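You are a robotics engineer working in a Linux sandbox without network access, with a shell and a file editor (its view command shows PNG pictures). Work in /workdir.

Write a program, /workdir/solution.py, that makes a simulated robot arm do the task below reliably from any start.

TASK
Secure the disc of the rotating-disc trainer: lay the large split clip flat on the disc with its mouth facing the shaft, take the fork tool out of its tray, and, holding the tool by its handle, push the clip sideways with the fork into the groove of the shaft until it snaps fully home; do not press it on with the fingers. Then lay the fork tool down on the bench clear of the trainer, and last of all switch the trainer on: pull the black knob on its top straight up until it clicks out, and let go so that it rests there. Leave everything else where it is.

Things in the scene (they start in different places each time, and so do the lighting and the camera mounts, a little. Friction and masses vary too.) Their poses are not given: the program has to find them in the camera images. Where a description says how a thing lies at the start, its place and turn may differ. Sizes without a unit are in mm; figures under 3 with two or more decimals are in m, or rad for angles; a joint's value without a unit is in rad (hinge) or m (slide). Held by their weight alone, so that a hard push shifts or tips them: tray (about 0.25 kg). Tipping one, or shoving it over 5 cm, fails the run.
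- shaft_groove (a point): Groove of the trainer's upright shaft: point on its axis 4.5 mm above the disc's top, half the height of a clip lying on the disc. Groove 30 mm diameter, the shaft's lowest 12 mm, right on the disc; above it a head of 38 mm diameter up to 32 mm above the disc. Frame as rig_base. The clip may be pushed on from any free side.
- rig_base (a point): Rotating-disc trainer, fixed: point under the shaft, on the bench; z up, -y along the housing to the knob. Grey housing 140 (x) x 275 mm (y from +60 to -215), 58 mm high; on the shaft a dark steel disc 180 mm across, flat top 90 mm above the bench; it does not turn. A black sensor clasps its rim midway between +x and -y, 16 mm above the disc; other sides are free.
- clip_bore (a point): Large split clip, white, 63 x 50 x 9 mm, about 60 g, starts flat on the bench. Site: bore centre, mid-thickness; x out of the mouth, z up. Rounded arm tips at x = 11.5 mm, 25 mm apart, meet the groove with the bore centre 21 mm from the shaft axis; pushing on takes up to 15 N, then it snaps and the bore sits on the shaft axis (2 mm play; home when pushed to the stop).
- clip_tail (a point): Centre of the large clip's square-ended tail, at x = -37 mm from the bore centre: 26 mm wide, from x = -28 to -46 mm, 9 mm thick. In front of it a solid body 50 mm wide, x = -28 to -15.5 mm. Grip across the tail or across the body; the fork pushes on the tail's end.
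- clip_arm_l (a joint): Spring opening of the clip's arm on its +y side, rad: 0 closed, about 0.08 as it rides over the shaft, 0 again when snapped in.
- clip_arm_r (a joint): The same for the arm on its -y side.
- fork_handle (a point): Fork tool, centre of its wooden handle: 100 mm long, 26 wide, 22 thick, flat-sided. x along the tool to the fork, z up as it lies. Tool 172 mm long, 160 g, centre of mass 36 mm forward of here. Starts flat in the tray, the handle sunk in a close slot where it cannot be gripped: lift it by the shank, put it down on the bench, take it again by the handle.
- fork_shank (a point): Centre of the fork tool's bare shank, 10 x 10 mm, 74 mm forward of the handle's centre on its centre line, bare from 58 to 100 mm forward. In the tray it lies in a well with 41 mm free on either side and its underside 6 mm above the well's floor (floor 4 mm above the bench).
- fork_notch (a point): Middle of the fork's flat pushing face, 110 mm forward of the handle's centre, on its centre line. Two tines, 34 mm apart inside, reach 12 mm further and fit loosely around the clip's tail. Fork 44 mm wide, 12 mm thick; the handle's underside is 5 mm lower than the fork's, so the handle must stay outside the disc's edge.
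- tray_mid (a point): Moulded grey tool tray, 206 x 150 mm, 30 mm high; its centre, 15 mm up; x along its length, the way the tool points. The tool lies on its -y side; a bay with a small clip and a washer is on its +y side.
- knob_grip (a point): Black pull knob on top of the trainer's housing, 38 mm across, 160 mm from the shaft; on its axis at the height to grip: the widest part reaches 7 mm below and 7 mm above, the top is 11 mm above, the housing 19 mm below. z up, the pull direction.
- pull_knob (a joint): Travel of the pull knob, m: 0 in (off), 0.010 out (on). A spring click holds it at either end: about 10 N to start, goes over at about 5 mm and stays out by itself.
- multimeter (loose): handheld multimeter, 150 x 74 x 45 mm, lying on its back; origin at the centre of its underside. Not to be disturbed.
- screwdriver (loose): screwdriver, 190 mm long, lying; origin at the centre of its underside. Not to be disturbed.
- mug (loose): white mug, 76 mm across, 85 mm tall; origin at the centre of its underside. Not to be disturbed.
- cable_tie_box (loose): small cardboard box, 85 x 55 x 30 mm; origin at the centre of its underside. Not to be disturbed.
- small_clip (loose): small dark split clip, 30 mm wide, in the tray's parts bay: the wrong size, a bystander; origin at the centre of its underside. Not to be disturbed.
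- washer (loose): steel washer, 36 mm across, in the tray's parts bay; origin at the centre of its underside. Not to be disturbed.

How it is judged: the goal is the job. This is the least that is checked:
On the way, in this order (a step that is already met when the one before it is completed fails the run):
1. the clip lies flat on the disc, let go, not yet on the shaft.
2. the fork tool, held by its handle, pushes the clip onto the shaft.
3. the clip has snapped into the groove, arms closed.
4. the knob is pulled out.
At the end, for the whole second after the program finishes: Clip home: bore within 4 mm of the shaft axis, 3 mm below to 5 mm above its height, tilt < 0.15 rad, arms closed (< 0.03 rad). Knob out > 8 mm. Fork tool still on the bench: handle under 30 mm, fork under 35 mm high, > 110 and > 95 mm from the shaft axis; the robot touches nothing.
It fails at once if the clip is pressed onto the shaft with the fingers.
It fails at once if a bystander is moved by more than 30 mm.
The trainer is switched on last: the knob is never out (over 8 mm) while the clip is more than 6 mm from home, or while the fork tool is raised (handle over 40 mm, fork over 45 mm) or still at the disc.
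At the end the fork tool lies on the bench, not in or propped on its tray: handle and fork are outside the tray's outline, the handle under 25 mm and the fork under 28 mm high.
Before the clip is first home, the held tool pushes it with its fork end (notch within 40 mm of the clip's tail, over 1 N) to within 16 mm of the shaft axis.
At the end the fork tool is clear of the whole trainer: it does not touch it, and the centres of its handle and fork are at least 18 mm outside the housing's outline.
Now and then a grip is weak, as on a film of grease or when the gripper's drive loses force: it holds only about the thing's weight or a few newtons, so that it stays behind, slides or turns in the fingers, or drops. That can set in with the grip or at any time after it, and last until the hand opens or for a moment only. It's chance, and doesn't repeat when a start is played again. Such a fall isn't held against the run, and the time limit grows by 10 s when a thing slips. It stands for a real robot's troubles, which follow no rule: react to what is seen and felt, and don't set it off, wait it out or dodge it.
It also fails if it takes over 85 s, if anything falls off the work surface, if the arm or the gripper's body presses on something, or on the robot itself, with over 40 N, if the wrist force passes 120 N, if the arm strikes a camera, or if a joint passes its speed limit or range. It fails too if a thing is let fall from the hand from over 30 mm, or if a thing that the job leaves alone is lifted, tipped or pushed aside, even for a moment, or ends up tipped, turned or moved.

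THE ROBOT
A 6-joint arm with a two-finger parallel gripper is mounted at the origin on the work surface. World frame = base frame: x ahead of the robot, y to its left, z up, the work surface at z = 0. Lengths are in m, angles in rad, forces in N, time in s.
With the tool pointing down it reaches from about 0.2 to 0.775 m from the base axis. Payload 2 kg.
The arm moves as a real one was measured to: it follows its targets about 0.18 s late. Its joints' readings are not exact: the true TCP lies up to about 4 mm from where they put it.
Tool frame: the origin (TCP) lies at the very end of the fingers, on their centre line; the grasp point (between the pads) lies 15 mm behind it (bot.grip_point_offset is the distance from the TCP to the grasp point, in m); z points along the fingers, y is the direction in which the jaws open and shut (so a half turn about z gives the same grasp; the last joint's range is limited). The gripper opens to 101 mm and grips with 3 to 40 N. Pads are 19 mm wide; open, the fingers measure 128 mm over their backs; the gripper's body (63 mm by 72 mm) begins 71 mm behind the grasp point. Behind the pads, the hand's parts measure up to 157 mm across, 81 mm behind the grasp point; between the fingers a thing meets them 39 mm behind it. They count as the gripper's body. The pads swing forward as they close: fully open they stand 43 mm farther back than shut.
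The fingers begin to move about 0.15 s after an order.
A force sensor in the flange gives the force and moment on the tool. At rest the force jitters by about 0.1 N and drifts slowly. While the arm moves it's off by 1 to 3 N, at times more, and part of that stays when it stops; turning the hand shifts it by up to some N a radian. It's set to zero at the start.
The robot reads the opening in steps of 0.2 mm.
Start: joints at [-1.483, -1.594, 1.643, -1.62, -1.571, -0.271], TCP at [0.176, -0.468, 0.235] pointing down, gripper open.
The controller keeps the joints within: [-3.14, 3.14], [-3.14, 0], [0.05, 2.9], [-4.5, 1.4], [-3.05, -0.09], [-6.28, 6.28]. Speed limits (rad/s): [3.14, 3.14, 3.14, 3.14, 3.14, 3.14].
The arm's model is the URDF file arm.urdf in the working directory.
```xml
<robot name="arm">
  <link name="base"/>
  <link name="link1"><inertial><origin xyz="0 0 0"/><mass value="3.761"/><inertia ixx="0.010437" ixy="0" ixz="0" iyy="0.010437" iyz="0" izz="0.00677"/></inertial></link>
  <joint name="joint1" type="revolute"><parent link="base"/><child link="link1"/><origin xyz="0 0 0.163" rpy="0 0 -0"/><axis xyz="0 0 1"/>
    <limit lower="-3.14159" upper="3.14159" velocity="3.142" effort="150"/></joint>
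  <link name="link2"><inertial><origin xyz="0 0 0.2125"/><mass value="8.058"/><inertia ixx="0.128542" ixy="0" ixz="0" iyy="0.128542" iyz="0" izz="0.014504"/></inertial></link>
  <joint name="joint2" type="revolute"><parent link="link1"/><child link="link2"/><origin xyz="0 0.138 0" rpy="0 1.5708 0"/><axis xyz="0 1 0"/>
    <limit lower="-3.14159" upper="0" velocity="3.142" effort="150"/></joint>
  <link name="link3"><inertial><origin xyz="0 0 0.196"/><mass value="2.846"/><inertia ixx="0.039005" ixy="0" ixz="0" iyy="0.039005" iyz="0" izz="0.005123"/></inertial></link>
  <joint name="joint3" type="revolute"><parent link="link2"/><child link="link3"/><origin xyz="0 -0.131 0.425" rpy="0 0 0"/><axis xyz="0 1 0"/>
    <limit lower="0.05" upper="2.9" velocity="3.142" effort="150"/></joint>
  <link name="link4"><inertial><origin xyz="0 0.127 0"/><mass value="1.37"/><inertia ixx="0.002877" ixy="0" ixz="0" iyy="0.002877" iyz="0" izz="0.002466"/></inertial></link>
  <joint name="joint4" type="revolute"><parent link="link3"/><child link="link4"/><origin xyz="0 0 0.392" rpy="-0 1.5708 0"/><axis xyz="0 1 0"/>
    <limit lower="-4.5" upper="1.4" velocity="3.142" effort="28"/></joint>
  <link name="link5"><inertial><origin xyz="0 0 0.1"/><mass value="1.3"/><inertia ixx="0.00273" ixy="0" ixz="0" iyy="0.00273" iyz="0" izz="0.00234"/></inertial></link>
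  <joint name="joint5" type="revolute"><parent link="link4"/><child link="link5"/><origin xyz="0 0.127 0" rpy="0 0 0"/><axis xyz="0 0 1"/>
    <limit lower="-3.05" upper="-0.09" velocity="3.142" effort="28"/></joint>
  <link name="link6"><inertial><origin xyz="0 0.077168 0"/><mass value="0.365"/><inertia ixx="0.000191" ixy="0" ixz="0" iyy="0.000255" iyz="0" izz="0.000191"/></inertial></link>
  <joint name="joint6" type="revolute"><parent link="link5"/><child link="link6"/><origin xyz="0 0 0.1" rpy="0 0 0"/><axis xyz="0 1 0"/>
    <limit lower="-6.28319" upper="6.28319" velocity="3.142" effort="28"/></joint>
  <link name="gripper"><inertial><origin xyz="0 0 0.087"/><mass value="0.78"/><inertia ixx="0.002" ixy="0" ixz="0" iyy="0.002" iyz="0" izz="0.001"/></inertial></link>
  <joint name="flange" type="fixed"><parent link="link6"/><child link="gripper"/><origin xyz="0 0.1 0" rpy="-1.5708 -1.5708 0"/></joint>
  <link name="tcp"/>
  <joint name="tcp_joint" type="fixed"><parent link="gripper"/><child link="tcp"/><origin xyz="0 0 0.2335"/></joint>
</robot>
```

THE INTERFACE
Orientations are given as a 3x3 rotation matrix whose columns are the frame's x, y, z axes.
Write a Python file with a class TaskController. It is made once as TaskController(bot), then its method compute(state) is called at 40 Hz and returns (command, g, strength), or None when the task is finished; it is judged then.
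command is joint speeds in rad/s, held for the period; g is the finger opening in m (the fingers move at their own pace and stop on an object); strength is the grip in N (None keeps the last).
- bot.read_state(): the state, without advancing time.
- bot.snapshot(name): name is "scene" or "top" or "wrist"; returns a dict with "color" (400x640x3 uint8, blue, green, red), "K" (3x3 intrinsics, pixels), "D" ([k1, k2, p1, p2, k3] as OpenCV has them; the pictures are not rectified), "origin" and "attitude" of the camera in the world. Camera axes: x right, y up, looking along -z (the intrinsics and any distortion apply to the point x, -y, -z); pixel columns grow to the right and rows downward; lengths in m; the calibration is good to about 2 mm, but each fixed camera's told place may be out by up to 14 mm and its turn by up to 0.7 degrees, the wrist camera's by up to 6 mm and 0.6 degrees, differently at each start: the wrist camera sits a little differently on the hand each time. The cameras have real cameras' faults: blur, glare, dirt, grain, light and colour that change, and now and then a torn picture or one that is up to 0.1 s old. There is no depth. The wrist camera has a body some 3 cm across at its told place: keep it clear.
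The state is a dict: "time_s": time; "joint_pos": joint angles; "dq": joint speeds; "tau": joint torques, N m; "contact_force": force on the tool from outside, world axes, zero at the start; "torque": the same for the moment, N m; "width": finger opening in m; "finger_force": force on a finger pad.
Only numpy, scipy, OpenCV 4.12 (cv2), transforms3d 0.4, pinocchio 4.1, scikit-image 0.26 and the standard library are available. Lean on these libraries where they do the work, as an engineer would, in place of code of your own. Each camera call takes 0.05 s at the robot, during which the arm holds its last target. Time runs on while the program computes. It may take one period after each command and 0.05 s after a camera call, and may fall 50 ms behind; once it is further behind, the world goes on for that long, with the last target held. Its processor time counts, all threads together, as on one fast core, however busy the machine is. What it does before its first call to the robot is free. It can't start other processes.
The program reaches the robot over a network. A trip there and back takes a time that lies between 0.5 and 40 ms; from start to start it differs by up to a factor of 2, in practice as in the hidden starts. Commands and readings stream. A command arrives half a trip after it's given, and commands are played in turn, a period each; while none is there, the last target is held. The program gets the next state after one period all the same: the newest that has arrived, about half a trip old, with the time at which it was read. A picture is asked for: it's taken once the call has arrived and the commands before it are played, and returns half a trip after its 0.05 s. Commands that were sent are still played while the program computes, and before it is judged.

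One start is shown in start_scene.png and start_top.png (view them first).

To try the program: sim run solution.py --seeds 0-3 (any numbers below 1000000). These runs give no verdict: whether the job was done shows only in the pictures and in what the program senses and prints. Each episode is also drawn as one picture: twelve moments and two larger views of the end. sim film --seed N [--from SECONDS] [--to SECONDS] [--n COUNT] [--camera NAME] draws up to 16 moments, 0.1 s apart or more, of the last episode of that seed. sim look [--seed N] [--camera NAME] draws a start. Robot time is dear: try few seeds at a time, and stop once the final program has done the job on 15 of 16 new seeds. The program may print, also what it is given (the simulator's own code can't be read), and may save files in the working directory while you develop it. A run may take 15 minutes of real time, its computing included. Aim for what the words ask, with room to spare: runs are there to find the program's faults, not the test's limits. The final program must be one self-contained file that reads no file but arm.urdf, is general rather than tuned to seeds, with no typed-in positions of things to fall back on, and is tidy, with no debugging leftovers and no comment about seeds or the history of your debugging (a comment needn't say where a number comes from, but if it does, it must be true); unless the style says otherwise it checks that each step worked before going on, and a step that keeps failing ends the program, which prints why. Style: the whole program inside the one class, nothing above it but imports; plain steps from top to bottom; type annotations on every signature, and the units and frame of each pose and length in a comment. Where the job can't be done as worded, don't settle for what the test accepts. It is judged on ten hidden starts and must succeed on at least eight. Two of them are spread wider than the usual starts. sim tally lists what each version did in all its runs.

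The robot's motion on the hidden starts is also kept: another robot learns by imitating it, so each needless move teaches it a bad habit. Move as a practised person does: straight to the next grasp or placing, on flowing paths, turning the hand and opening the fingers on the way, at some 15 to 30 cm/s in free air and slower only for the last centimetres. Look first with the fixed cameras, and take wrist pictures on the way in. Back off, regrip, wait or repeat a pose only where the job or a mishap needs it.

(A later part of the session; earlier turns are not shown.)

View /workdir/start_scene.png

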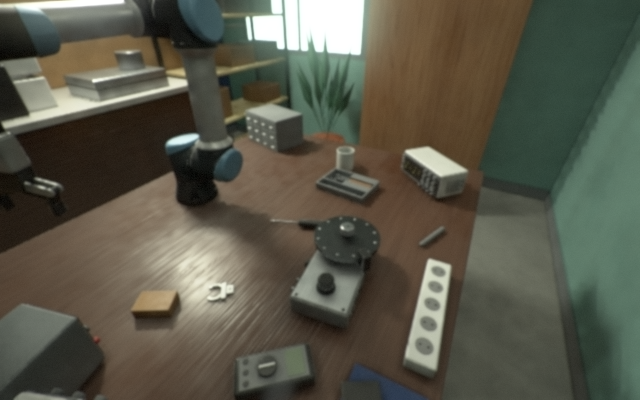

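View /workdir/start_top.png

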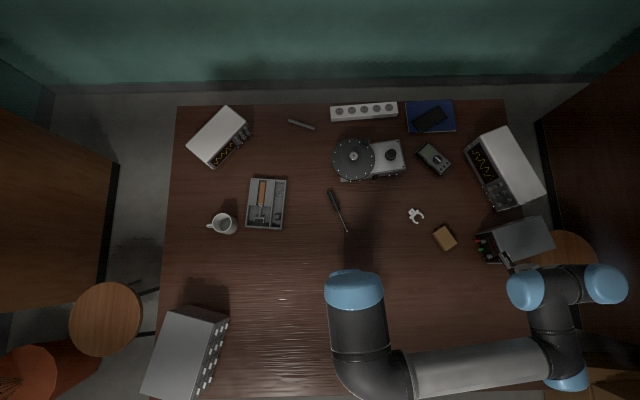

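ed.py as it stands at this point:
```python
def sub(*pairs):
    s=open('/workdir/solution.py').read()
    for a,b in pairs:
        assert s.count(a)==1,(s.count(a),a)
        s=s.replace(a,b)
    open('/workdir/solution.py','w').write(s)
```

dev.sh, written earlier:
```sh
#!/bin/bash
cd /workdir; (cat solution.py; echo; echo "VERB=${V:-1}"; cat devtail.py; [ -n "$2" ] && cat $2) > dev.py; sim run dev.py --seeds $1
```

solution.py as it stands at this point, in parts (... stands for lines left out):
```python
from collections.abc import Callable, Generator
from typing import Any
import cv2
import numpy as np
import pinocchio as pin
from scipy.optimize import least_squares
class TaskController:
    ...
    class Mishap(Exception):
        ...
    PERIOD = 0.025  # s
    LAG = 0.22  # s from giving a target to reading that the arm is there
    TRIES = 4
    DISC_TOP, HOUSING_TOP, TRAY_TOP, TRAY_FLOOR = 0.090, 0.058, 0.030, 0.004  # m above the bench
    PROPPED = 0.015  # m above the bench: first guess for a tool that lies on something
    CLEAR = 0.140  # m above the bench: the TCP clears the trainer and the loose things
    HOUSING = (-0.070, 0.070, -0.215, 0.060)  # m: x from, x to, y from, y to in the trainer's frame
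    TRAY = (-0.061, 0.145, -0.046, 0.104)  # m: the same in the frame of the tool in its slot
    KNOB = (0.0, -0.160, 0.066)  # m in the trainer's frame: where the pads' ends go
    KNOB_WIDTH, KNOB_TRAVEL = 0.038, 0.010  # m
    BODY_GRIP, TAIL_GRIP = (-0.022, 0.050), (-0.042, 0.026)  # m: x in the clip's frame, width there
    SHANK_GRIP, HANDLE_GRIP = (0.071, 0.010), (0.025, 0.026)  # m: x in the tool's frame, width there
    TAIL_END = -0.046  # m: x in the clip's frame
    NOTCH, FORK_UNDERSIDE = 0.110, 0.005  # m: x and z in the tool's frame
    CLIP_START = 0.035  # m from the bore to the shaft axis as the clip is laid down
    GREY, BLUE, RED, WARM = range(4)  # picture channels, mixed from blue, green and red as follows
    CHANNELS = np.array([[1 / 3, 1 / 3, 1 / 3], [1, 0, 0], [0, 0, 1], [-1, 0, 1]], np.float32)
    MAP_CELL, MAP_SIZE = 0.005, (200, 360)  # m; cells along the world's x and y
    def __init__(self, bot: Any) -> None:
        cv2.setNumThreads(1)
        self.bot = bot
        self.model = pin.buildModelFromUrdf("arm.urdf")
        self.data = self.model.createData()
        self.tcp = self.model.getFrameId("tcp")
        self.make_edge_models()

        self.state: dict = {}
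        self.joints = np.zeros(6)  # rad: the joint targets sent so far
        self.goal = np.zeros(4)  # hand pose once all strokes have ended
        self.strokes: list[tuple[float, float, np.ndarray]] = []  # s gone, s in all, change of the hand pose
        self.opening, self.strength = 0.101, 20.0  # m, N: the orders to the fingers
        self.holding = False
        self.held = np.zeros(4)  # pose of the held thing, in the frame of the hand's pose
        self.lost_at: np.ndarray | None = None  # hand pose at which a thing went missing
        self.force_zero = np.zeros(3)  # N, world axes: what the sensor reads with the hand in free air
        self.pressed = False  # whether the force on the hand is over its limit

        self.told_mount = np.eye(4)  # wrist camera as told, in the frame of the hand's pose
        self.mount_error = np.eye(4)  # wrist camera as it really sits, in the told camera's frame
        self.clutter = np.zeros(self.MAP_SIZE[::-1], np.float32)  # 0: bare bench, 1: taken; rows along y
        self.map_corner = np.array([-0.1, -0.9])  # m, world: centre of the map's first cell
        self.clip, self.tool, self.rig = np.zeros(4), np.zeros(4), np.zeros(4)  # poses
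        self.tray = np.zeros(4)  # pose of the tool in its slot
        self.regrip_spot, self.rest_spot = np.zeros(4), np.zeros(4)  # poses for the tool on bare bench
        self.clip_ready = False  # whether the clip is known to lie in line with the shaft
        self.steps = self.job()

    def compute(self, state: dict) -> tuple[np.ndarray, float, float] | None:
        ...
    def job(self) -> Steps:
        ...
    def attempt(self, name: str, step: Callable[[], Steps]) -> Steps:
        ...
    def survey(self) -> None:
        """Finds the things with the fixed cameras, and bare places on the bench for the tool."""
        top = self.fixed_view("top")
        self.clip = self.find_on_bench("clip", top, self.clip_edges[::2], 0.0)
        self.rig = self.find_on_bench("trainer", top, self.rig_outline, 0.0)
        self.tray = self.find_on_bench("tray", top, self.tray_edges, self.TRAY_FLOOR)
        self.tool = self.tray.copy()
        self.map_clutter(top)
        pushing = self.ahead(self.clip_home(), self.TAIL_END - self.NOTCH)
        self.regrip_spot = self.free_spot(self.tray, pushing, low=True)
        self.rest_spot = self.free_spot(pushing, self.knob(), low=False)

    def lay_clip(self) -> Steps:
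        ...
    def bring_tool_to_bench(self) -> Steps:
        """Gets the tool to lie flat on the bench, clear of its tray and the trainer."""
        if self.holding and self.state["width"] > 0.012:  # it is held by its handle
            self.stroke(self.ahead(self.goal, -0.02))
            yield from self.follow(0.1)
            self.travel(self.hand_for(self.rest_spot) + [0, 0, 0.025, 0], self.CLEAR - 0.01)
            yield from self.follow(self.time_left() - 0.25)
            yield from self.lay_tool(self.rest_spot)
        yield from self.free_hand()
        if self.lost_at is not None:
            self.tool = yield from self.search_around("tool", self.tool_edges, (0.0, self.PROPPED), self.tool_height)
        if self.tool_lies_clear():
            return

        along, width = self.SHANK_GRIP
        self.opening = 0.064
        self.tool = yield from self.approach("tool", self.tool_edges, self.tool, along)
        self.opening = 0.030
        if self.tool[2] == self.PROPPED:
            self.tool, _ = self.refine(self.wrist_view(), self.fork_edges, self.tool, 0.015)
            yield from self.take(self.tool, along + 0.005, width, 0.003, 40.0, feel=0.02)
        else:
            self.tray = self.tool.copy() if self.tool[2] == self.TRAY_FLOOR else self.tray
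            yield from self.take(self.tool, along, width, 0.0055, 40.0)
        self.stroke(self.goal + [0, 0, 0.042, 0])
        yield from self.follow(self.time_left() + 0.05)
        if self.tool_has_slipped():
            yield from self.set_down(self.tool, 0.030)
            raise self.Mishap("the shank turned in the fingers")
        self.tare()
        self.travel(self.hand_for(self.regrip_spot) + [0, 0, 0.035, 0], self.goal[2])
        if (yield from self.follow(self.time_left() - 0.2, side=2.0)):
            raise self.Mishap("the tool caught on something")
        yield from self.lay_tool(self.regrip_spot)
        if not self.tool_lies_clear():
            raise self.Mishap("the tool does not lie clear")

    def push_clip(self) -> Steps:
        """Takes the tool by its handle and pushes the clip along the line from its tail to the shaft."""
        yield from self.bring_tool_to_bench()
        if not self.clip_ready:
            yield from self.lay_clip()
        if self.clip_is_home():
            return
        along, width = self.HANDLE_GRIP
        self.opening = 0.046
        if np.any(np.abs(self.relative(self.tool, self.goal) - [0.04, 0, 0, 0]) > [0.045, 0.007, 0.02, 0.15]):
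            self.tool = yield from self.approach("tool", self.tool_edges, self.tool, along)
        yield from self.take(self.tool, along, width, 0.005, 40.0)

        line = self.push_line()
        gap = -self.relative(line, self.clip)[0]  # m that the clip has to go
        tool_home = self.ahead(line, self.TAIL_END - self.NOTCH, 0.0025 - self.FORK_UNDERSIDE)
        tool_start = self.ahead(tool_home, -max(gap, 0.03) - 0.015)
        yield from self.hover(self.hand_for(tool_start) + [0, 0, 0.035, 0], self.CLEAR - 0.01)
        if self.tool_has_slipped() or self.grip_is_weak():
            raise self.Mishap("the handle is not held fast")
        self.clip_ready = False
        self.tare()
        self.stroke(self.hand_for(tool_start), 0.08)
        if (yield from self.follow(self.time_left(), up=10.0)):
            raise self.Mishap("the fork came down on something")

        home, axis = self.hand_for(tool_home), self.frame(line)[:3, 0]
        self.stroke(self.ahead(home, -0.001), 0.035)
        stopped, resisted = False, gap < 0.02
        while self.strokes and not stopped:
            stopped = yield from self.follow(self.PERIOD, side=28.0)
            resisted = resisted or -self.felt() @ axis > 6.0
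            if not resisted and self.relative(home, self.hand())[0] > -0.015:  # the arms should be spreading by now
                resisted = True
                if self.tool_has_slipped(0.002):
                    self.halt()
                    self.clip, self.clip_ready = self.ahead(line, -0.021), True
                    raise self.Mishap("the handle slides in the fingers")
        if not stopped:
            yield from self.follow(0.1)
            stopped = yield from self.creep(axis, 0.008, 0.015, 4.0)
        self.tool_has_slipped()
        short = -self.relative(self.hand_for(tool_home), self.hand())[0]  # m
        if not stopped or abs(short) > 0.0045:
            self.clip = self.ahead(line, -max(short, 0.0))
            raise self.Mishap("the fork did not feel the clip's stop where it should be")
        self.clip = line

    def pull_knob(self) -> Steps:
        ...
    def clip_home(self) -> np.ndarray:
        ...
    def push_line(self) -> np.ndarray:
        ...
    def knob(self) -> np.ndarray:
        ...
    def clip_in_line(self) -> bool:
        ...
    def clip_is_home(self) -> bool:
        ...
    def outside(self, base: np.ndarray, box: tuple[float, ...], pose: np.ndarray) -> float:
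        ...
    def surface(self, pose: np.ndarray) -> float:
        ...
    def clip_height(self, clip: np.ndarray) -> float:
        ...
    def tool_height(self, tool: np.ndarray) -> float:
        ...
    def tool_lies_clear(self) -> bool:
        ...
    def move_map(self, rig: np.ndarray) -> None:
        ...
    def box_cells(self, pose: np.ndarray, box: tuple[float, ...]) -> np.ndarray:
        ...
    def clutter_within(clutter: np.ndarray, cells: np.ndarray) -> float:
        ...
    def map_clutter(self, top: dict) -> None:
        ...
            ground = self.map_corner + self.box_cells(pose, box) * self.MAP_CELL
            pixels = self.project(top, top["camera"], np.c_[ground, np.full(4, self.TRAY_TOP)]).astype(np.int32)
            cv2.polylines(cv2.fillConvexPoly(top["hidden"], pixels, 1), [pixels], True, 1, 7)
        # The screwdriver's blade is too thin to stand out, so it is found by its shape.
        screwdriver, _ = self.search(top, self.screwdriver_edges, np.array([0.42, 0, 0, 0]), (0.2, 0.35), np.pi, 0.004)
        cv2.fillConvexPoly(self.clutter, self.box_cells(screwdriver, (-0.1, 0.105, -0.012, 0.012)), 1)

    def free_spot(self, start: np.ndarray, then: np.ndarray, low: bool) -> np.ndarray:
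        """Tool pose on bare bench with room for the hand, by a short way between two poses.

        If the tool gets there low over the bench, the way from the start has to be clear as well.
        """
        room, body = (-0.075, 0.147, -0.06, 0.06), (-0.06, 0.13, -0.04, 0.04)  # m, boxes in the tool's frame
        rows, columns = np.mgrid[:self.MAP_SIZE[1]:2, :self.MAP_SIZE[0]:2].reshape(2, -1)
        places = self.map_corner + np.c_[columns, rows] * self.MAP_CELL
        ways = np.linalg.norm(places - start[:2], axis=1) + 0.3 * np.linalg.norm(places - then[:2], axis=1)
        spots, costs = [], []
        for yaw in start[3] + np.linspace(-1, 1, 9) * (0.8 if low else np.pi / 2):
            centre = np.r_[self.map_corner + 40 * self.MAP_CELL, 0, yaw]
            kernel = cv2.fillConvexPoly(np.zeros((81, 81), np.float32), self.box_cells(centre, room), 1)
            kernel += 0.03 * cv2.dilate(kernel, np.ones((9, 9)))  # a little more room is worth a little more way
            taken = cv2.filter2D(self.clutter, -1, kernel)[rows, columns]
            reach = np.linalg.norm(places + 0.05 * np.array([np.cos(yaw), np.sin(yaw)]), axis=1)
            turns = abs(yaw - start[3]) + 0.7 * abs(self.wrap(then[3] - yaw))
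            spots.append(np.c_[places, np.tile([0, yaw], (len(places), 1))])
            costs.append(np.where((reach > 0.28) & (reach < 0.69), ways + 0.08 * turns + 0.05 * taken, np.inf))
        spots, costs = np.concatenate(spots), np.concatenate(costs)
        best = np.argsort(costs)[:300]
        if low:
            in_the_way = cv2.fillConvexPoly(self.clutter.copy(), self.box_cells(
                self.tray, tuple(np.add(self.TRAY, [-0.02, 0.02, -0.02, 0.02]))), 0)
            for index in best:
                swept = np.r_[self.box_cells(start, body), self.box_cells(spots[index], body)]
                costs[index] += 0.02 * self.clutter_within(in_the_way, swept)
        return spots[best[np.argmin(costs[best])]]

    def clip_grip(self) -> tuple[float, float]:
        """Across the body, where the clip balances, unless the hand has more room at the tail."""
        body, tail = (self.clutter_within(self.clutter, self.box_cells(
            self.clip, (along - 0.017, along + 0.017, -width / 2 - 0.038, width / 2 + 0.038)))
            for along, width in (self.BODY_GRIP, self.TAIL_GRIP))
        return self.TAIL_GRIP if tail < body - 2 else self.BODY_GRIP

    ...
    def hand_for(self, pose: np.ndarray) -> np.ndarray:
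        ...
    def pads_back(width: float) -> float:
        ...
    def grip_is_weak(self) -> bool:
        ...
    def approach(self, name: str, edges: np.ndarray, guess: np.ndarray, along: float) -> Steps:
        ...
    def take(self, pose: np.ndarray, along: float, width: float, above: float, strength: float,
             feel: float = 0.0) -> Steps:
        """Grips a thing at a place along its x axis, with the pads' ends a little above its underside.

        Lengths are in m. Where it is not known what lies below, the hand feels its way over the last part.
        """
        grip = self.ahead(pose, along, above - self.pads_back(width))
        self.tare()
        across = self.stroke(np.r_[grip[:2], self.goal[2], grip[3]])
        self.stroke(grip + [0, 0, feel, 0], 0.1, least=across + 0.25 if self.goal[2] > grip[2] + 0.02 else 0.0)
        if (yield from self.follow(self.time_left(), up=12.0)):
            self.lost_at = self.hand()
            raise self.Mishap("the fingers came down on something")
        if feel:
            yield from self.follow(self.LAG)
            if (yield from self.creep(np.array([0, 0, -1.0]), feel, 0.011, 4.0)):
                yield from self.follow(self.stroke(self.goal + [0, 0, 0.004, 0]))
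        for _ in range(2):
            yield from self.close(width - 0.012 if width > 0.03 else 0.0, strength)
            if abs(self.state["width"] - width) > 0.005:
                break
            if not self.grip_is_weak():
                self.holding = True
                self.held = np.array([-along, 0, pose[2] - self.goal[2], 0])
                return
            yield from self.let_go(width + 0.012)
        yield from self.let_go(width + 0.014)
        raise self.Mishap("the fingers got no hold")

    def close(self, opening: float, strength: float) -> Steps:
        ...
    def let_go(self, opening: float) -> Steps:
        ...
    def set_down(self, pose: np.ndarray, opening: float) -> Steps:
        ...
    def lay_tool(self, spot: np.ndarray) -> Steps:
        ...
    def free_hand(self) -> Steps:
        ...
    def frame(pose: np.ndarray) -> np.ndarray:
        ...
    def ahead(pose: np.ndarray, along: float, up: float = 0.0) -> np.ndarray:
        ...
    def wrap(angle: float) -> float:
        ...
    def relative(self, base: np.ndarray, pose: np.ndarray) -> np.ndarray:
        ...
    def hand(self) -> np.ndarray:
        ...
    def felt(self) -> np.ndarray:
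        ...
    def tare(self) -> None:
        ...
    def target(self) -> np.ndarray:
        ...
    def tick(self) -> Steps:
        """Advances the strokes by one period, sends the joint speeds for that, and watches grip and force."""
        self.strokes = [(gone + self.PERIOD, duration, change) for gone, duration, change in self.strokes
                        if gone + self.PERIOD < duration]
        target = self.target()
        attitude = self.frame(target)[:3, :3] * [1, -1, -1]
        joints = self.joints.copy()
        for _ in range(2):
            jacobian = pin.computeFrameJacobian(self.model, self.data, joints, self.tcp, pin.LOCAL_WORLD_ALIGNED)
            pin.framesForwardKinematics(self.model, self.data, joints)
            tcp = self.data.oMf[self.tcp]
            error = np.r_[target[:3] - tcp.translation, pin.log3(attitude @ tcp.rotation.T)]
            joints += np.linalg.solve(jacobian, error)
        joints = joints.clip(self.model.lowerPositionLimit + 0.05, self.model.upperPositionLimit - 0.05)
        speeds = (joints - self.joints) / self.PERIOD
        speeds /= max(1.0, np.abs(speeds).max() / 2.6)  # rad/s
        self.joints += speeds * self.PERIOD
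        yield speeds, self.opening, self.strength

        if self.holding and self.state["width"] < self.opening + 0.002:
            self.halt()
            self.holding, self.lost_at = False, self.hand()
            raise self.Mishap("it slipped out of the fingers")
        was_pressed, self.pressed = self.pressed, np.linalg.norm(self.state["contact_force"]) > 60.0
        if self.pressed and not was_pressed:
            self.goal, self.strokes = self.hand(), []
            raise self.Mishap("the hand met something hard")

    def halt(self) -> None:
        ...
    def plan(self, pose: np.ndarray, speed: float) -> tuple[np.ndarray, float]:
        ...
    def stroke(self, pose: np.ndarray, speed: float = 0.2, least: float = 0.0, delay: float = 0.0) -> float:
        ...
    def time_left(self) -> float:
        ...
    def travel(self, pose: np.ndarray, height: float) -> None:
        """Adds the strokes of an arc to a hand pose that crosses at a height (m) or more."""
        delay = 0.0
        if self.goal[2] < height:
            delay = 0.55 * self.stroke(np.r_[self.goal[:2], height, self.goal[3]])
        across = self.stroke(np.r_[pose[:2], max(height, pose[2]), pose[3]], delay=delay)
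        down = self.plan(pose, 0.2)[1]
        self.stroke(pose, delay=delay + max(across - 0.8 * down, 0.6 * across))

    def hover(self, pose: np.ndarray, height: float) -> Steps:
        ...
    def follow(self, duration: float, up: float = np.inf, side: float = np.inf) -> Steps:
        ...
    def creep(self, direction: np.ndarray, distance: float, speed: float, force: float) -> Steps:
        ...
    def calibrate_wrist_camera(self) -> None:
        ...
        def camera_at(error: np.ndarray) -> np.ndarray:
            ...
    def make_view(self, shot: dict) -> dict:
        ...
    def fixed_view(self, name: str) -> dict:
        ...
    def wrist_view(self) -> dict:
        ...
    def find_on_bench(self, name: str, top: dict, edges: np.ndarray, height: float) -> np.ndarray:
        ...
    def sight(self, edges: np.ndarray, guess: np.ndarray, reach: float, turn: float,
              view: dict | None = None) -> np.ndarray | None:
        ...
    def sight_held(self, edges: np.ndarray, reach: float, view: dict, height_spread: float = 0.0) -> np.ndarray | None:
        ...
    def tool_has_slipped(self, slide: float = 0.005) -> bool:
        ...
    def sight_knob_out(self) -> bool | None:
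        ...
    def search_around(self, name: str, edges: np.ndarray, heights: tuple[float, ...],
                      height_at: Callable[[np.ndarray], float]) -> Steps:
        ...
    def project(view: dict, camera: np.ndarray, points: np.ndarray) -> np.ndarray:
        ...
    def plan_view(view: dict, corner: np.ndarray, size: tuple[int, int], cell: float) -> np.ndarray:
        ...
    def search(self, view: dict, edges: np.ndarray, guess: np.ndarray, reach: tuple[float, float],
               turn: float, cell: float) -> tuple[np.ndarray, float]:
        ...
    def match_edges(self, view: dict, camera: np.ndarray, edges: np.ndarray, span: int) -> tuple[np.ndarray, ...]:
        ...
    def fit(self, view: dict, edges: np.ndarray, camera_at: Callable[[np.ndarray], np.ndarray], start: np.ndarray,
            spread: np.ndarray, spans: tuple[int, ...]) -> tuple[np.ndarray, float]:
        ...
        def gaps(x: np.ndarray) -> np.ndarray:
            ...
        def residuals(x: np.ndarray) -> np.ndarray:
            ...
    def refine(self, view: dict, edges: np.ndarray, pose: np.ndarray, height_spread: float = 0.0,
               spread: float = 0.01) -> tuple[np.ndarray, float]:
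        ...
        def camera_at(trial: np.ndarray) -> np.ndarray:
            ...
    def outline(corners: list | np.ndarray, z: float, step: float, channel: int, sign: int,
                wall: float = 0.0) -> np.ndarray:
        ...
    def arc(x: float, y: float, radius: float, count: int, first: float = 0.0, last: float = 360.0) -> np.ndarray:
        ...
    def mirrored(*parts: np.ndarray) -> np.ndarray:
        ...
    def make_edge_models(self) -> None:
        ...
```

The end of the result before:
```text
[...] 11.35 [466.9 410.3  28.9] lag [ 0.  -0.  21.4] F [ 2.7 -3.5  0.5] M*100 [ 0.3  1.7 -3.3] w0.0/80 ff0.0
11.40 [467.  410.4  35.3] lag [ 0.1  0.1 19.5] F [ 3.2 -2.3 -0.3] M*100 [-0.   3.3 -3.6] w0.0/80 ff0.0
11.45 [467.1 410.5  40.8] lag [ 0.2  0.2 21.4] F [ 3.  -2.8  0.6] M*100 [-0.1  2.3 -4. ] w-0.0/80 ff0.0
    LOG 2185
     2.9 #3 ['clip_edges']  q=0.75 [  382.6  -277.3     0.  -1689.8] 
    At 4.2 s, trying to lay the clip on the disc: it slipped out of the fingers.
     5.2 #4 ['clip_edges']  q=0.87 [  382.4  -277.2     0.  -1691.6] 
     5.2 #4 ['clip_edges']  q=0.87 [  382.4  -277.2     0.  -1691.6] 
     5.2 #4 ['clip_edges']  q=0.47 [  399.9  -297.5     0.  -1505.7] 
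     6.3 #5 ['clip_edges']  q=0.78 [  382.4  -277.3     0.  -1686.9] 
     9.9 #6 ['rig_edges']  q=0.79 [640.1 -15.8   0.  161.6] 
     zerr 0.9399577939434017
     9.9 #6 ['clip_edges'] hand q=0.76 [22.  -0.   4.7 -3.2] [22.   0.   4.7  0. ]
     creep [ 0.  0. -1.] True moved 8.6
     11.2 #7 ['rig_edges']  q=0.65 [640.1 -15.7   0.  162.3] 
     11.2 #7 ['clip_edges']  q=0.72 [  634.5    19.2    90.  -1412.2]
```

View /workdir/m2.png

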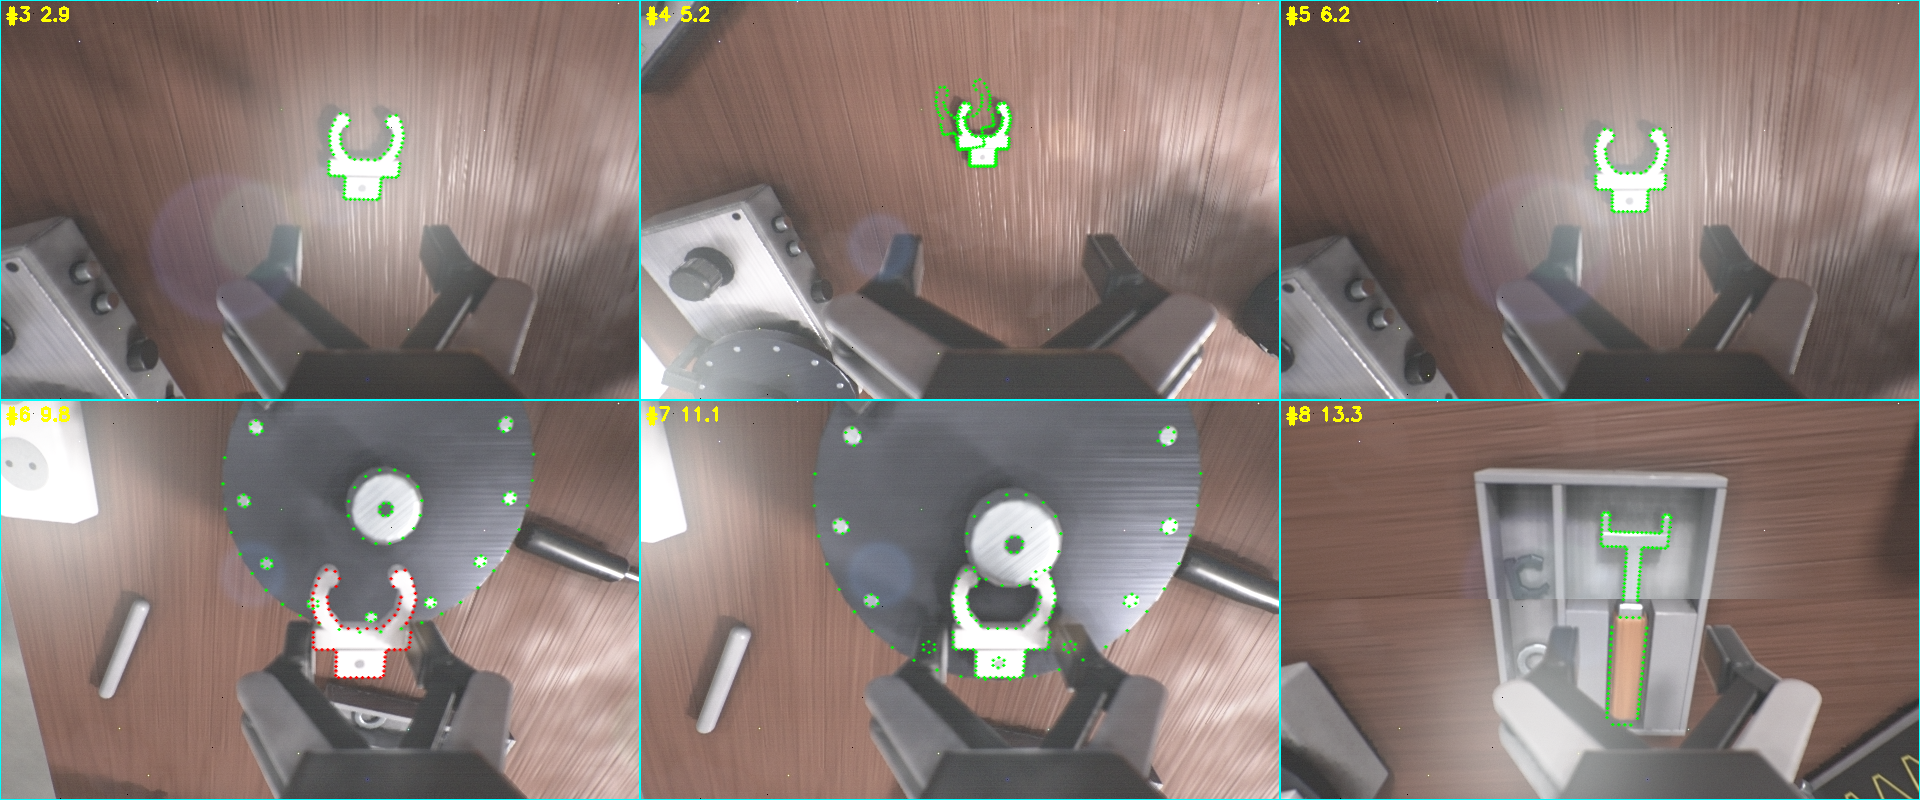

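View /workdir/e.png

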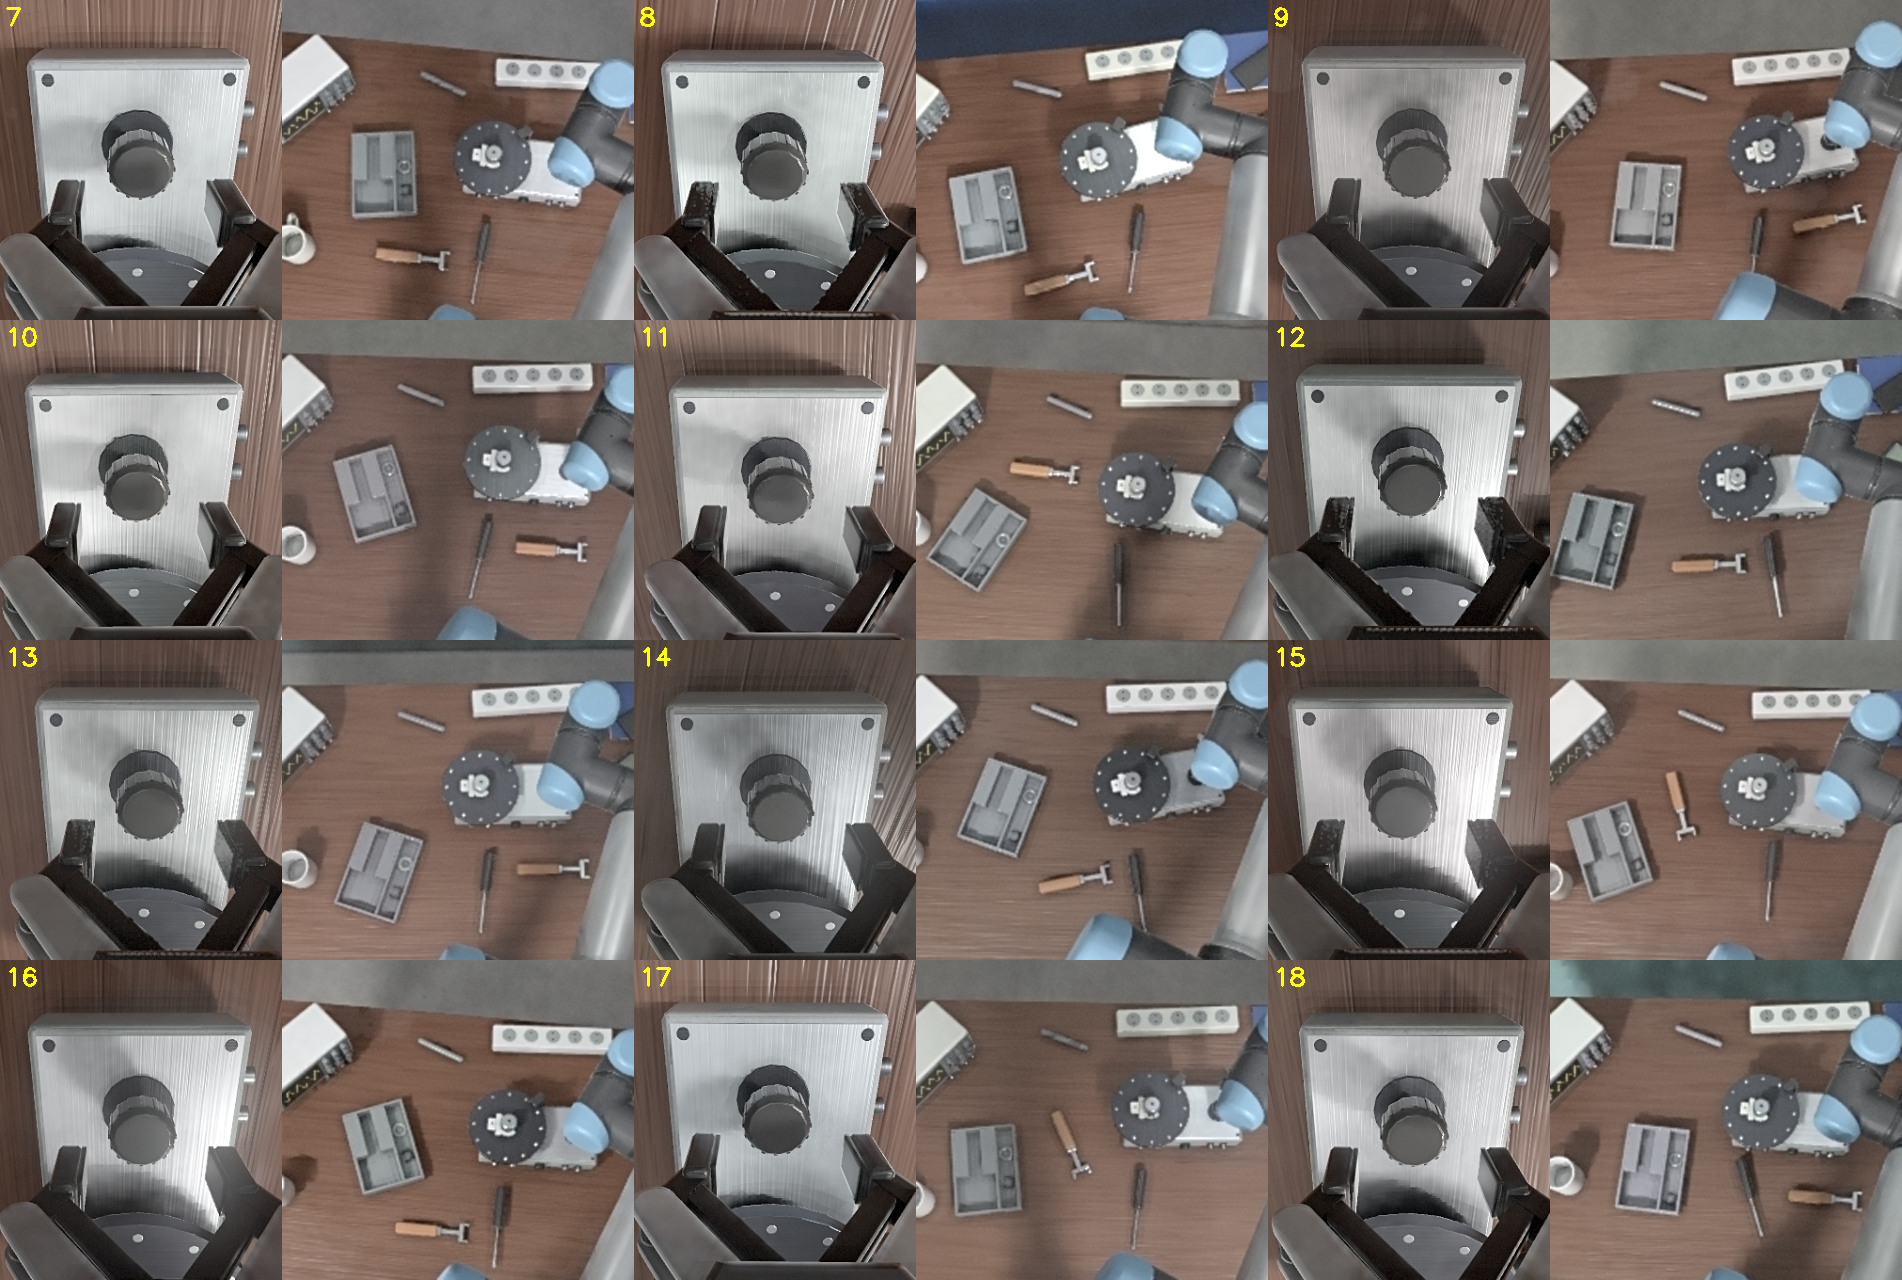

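```bash
cd /workdir; python - <<'E'
from ed import sub
s=open('solution.py').read()
a=s.index("    def free_spot"); b=s.index("    def clip_grip")
sub((s[a:b],'''    def free_spot(self, start: np.ndarray, then: np.ndarray, turn: float, caution: float) -> np.ndarray:
        """Tool pose on bare bench with room for the hand, by a short way from a start pose to a later one.

        The tool turns by up to an angle (rad). Each taken map cell it passes over counts as a length (m) of way.
        """
        room, body = (-0.075, 0.147, -0.06, 0.06), (-0.06, 0.13, -0.04, 0.04)  # m, boxes in the tool's frame
        rows, columns = np.mgrid[:self.MAP_SIZE[1]:2, :self.MAP_SIZE[0]:2].reshape(2, -1)
        places = self.map_corner + np.c_[columns, rows] * self.MAP_CELL
        yaws = start[3] + np.linspace(-turn, turn, 9)
        by_yaw = []
        for yaw in yaws:
            centre = np.r_[self.map_corner + 40 * self.MAP_CELL, 0, yaw]
            kernel = cv2.fillConvexPoly(np.zeros((81, 81), np.float32), self.box_cells(centre, room), 1)
            kernel += 0.03 * cv2.dilate(kernel, np.ones((9, 9)))  # a little more room is worth a little more way
            taken = cv2.filter2D(self.clutter, -1, kernel)[rows, columns]
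            reach = np.linalg.norm(places + 0.05 * np.array([np.cos(yaw), np.sin(yaw)]), axis=1)
            turns = abs(yaw - start[3]) + 0.7 * abs(self.wrap(then[3] - yaw))
            by_yaw.append(np.where((reach > 0.28) & (reach < 0.69), 0.08 * turns + 0.05 * taken, np.inf))
        spots = np.c_[places, np.zeros(len(places)), yaws[np.argmin(by_yaw, axis=0)]]
        costs = (np.min(by_yaw, axis=0) + np.linalg.norm(places - start[:2], axis=1)
                 + 0.3 * np.linalg.norm(places - then[:2], axis=1))
        around_tray = self.box_cells(self.tray, tuple(np.add(self.TRAY, [-0.02, 0.02, -0.02, 0.02])))
        in_the_way = cv2.fillConvexPoly(self.clutter.copy(), around_tray, 0)
        best = np.argsort(costs)[:400]
        for index in best:
            swept = np.r_[self.box_cells(start, body), self.box_cells(spots[index], body)]
            costs[index] += caution * self.clutter_within(in_the_way, swept)
        return spots[best[np.argmin(costs[best])]]

'''),
('pushing, low=True)','pushing, 0.8, 0.02)'),('self.knob(), low=False)','self.knob(), np.pi / 2, 0.0004)'),
('''            self.holding, self.lost_at = False, self.hand()
            raise self.Mishap("it slipped out of the fingers")''','''            stayed = np.linalg.norm((self.hand() - self.taken_at)[:3] / [0.01, 0.01, 0.06]) < 1
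            self.holding, self.lost_at = False, None if stayed else self.hand()
            raise self.Mishap("it stayed behind" if stayed else "it fell out of the fingers")'''),
('''                self.holding = True
''','''                self.holding, self.taken_at = True, self.hand()
'''),
('''        self.lost_at: np''','''        self.taken_at = np.zeros(4)  # hand pose at the last grip
        self.lost_at: np'''),
('''        delay = 0.0
        if self.goal[2] < height:''','''        if np.all(np.abs(self.relative(self.goal, pose)) < [0.04, 0.02, np.inf, 0.3]):  # there is nothing to cross
            height = pose[2]
        delay = 0.0
        if self.goal[2] < height:'''),
('''        if self.tool[2] == self.PROPPED:
''','''        if not self.tray_seen:
            self.tray, self.tray_seen = self.tool.copy(), True
        self.tool[2] = self.tool_height(self.tool)
        if self.tool[2] == self.PROPPED:
'''),
('''            self.tray = self.tool.copy() if self.tool[2] == self.TRAY_FLOOR else self.tray
''',''),
('''        self.regrip_spot, self.rest_spot = np''','''        self.tray_seen = False  # whether that pose comes from the wrist camera yet
        self.regrip_spot, self.rest_spot = np'''),
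('''        if np.any(np.abs(self.relative(self.tool, self.goal) - [0.04, 0, 0, 0]) > [0.045, 0.007, 0.02, 0.15]):
''','''        astride = np.all(np.abs(self.relative(self.tool, self.goal) - [0.04, 0, 0, 0]) < [0.045, 0.007, 0.012, 0.15])
        if not astride or self.state["width"] < width:
'''),
)
E
cat > fault.py <<'E'
Dev=TaskController
class TaskController(Dev):
    F=FAULTS
    n=0; t0=None; on=False; done=False
    def take(s,*a,**k):
        yield from super().take(*a,**k)
        s.n+=1
        if s.n==s.F[s.name][0]: s.t0=s.state['time_s']+s.F[s.name][1]
    def compute(s,st):
        if s.on and s.F[s.name][2]=='weak' and st['finger_force']>.5: st=dict(st,finger_force=s.strength)
        out=super().compute(st)
        if out is None or s.t0 is None or s.done or st['time_s']<s.t0: return out
        kind=s.F[s.name][2]
        if not s.on: s.on=True; s.w=st['width']; print('INJECT',s.F[s.name],round(st['time_s'],1),s.hand()*1000)
        if out[1]>s.w+.002 or (kind=='drop' and st['time_s']>s.t0+.2): s.on=False; s.done=True; return out
        return (out[0],s.w+.005,out[2]) if kind=='drop' else (out[0],out[1],3.0)
E
inj(){ (echo "FAULTS=$2"; cat fault.py) > f_.py; ./dev.sh $1 f_.py > o.txt; grep -v "drawn\|printed\|zerr" o.txt | sed 's/(forces smoothed.*limit)//'; }; declare -f inj > inj.sh
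inj 0-6,8 "{'0001':(1,.9,'drop'),'2601':(1,1.6,'drop'),'1043':(2,.6,'weak'),'3142':(2,.85,'drop'),'5298':(3,.9,'drop'),'6708':(3,2.2,'weak'),'0337':(3,4.7,'drop'),'8531':(4,-1,'weak')}" | grep -v "_edges\|creep"
```

```text
seed 0: ran (32.94 s, 0.82 s of it while the program computed)
  peaks : {'wrist_N': 23.37, 'joint_speed': 0.72}
    LOG 0001
    INJECT (1, 0.9, 'drop') 4.6 [ 363.7 -256.4  132.6  707.2]
    At 5.2 s, trying to lay the clip on the disc: it fell out of the fingers.
    Done at 31.6 s.
seed 1: ran (31.72 s, 0.62 s of it while the program computed)
  peaks : {'wrist_N': 14.81, 'joint_speed': 0.71}
    LOG 2601
    At 4.4 s, trying to lay the clip on the disc: it stayed behind.
    INJECT (1, 1.6, 'drop') 5.7 [ 493.8 -343.     3.3 -185.5]
    Done at 30.4 s.
seed 2: ran (32.23 s, 0.64 s of it while the program computed)
  peaks : {'wrist_N': 15.3, 'joint_speed': 0.73}
    LOG 1043
    INJECT (2, 0.6, 'weak') 12.3 [  377.3   395.3    47.9 -3275.9]
    At 12.5 s, trying to take the tool out of its tray: it stayed behind.
    Done at 30.9 s.
seed 3: ran (32.74 s, 0.68 s of it while the program computed)
  peaks : {'wrist_N': 15.02, 'joint_speed': 0.68}
    LOG 3142
    At 4.2 s, trying to lay the clip on the disc: it stayed behind.
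    At 6.1 s, trying to lay the clip on the disc: it stayed behind.
    INJECT (2, 0.85, 'drop') 6.6 [  426.1  -259.6    70.3 -2435.2]
    Done at 31.4 s.
seed 4: ran (32.8 s, 0.78 s of it while the program computed)
  peaks : {'wrist_N': 13.59, 'joint_speed': 0.67}
    LOG 5298
    INJECT (3, 0.9, 'drop') 17.0 [  555.5   186.3   126.1 -2925.2]
    At 17.6 s, trying to push the clip home: it fell out of the fingers.
    Done at 31.5 s.
seed 5: ran (29.65 s, 0.56 s of it while the program computed)
  peaks : {'wrist_N': 13.68, 'joint_speed': 0.67}
    LOG 6708
    At 11.8 s, trying to take the tool out of its tray: it stayed behind.
    INJECT (3, 2.2, 'weak') 15.6 [  426.3   218.      6.8 -3124.5]
    Done at 28.3 s.
seed 6: ran (41.0 s, 0.43 s of it while the program computed)
  peaks : {'wrist_N': 13.58, 'joint_speed': 0.71}
    LOG 0337
    At 16.4 s, trying to push the clip home: it stayed behind.
    INJECT (3, 4.7, 'drop') 20.7 [  622.9   153.6    90.  -1558.1]
    At 21.2 s, trying to push the clip home: the handle slides in the fingers.
    At 21.3 s, trying to push the clip home: it fell out of the fingers.
    Done at 39.7 s.
seed 8: ran (29.41 s, 0.38 s of it while the program computed)
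  peaks : {'wrist_N': 18.33, 'joint_speed': 0.72}
    LOG 8531
    INJECT (4, -1, 'weak') 26.5 [  643.7  -110.7    62.1 -1408.9]
    Done at 28.0 s.
8 run
```

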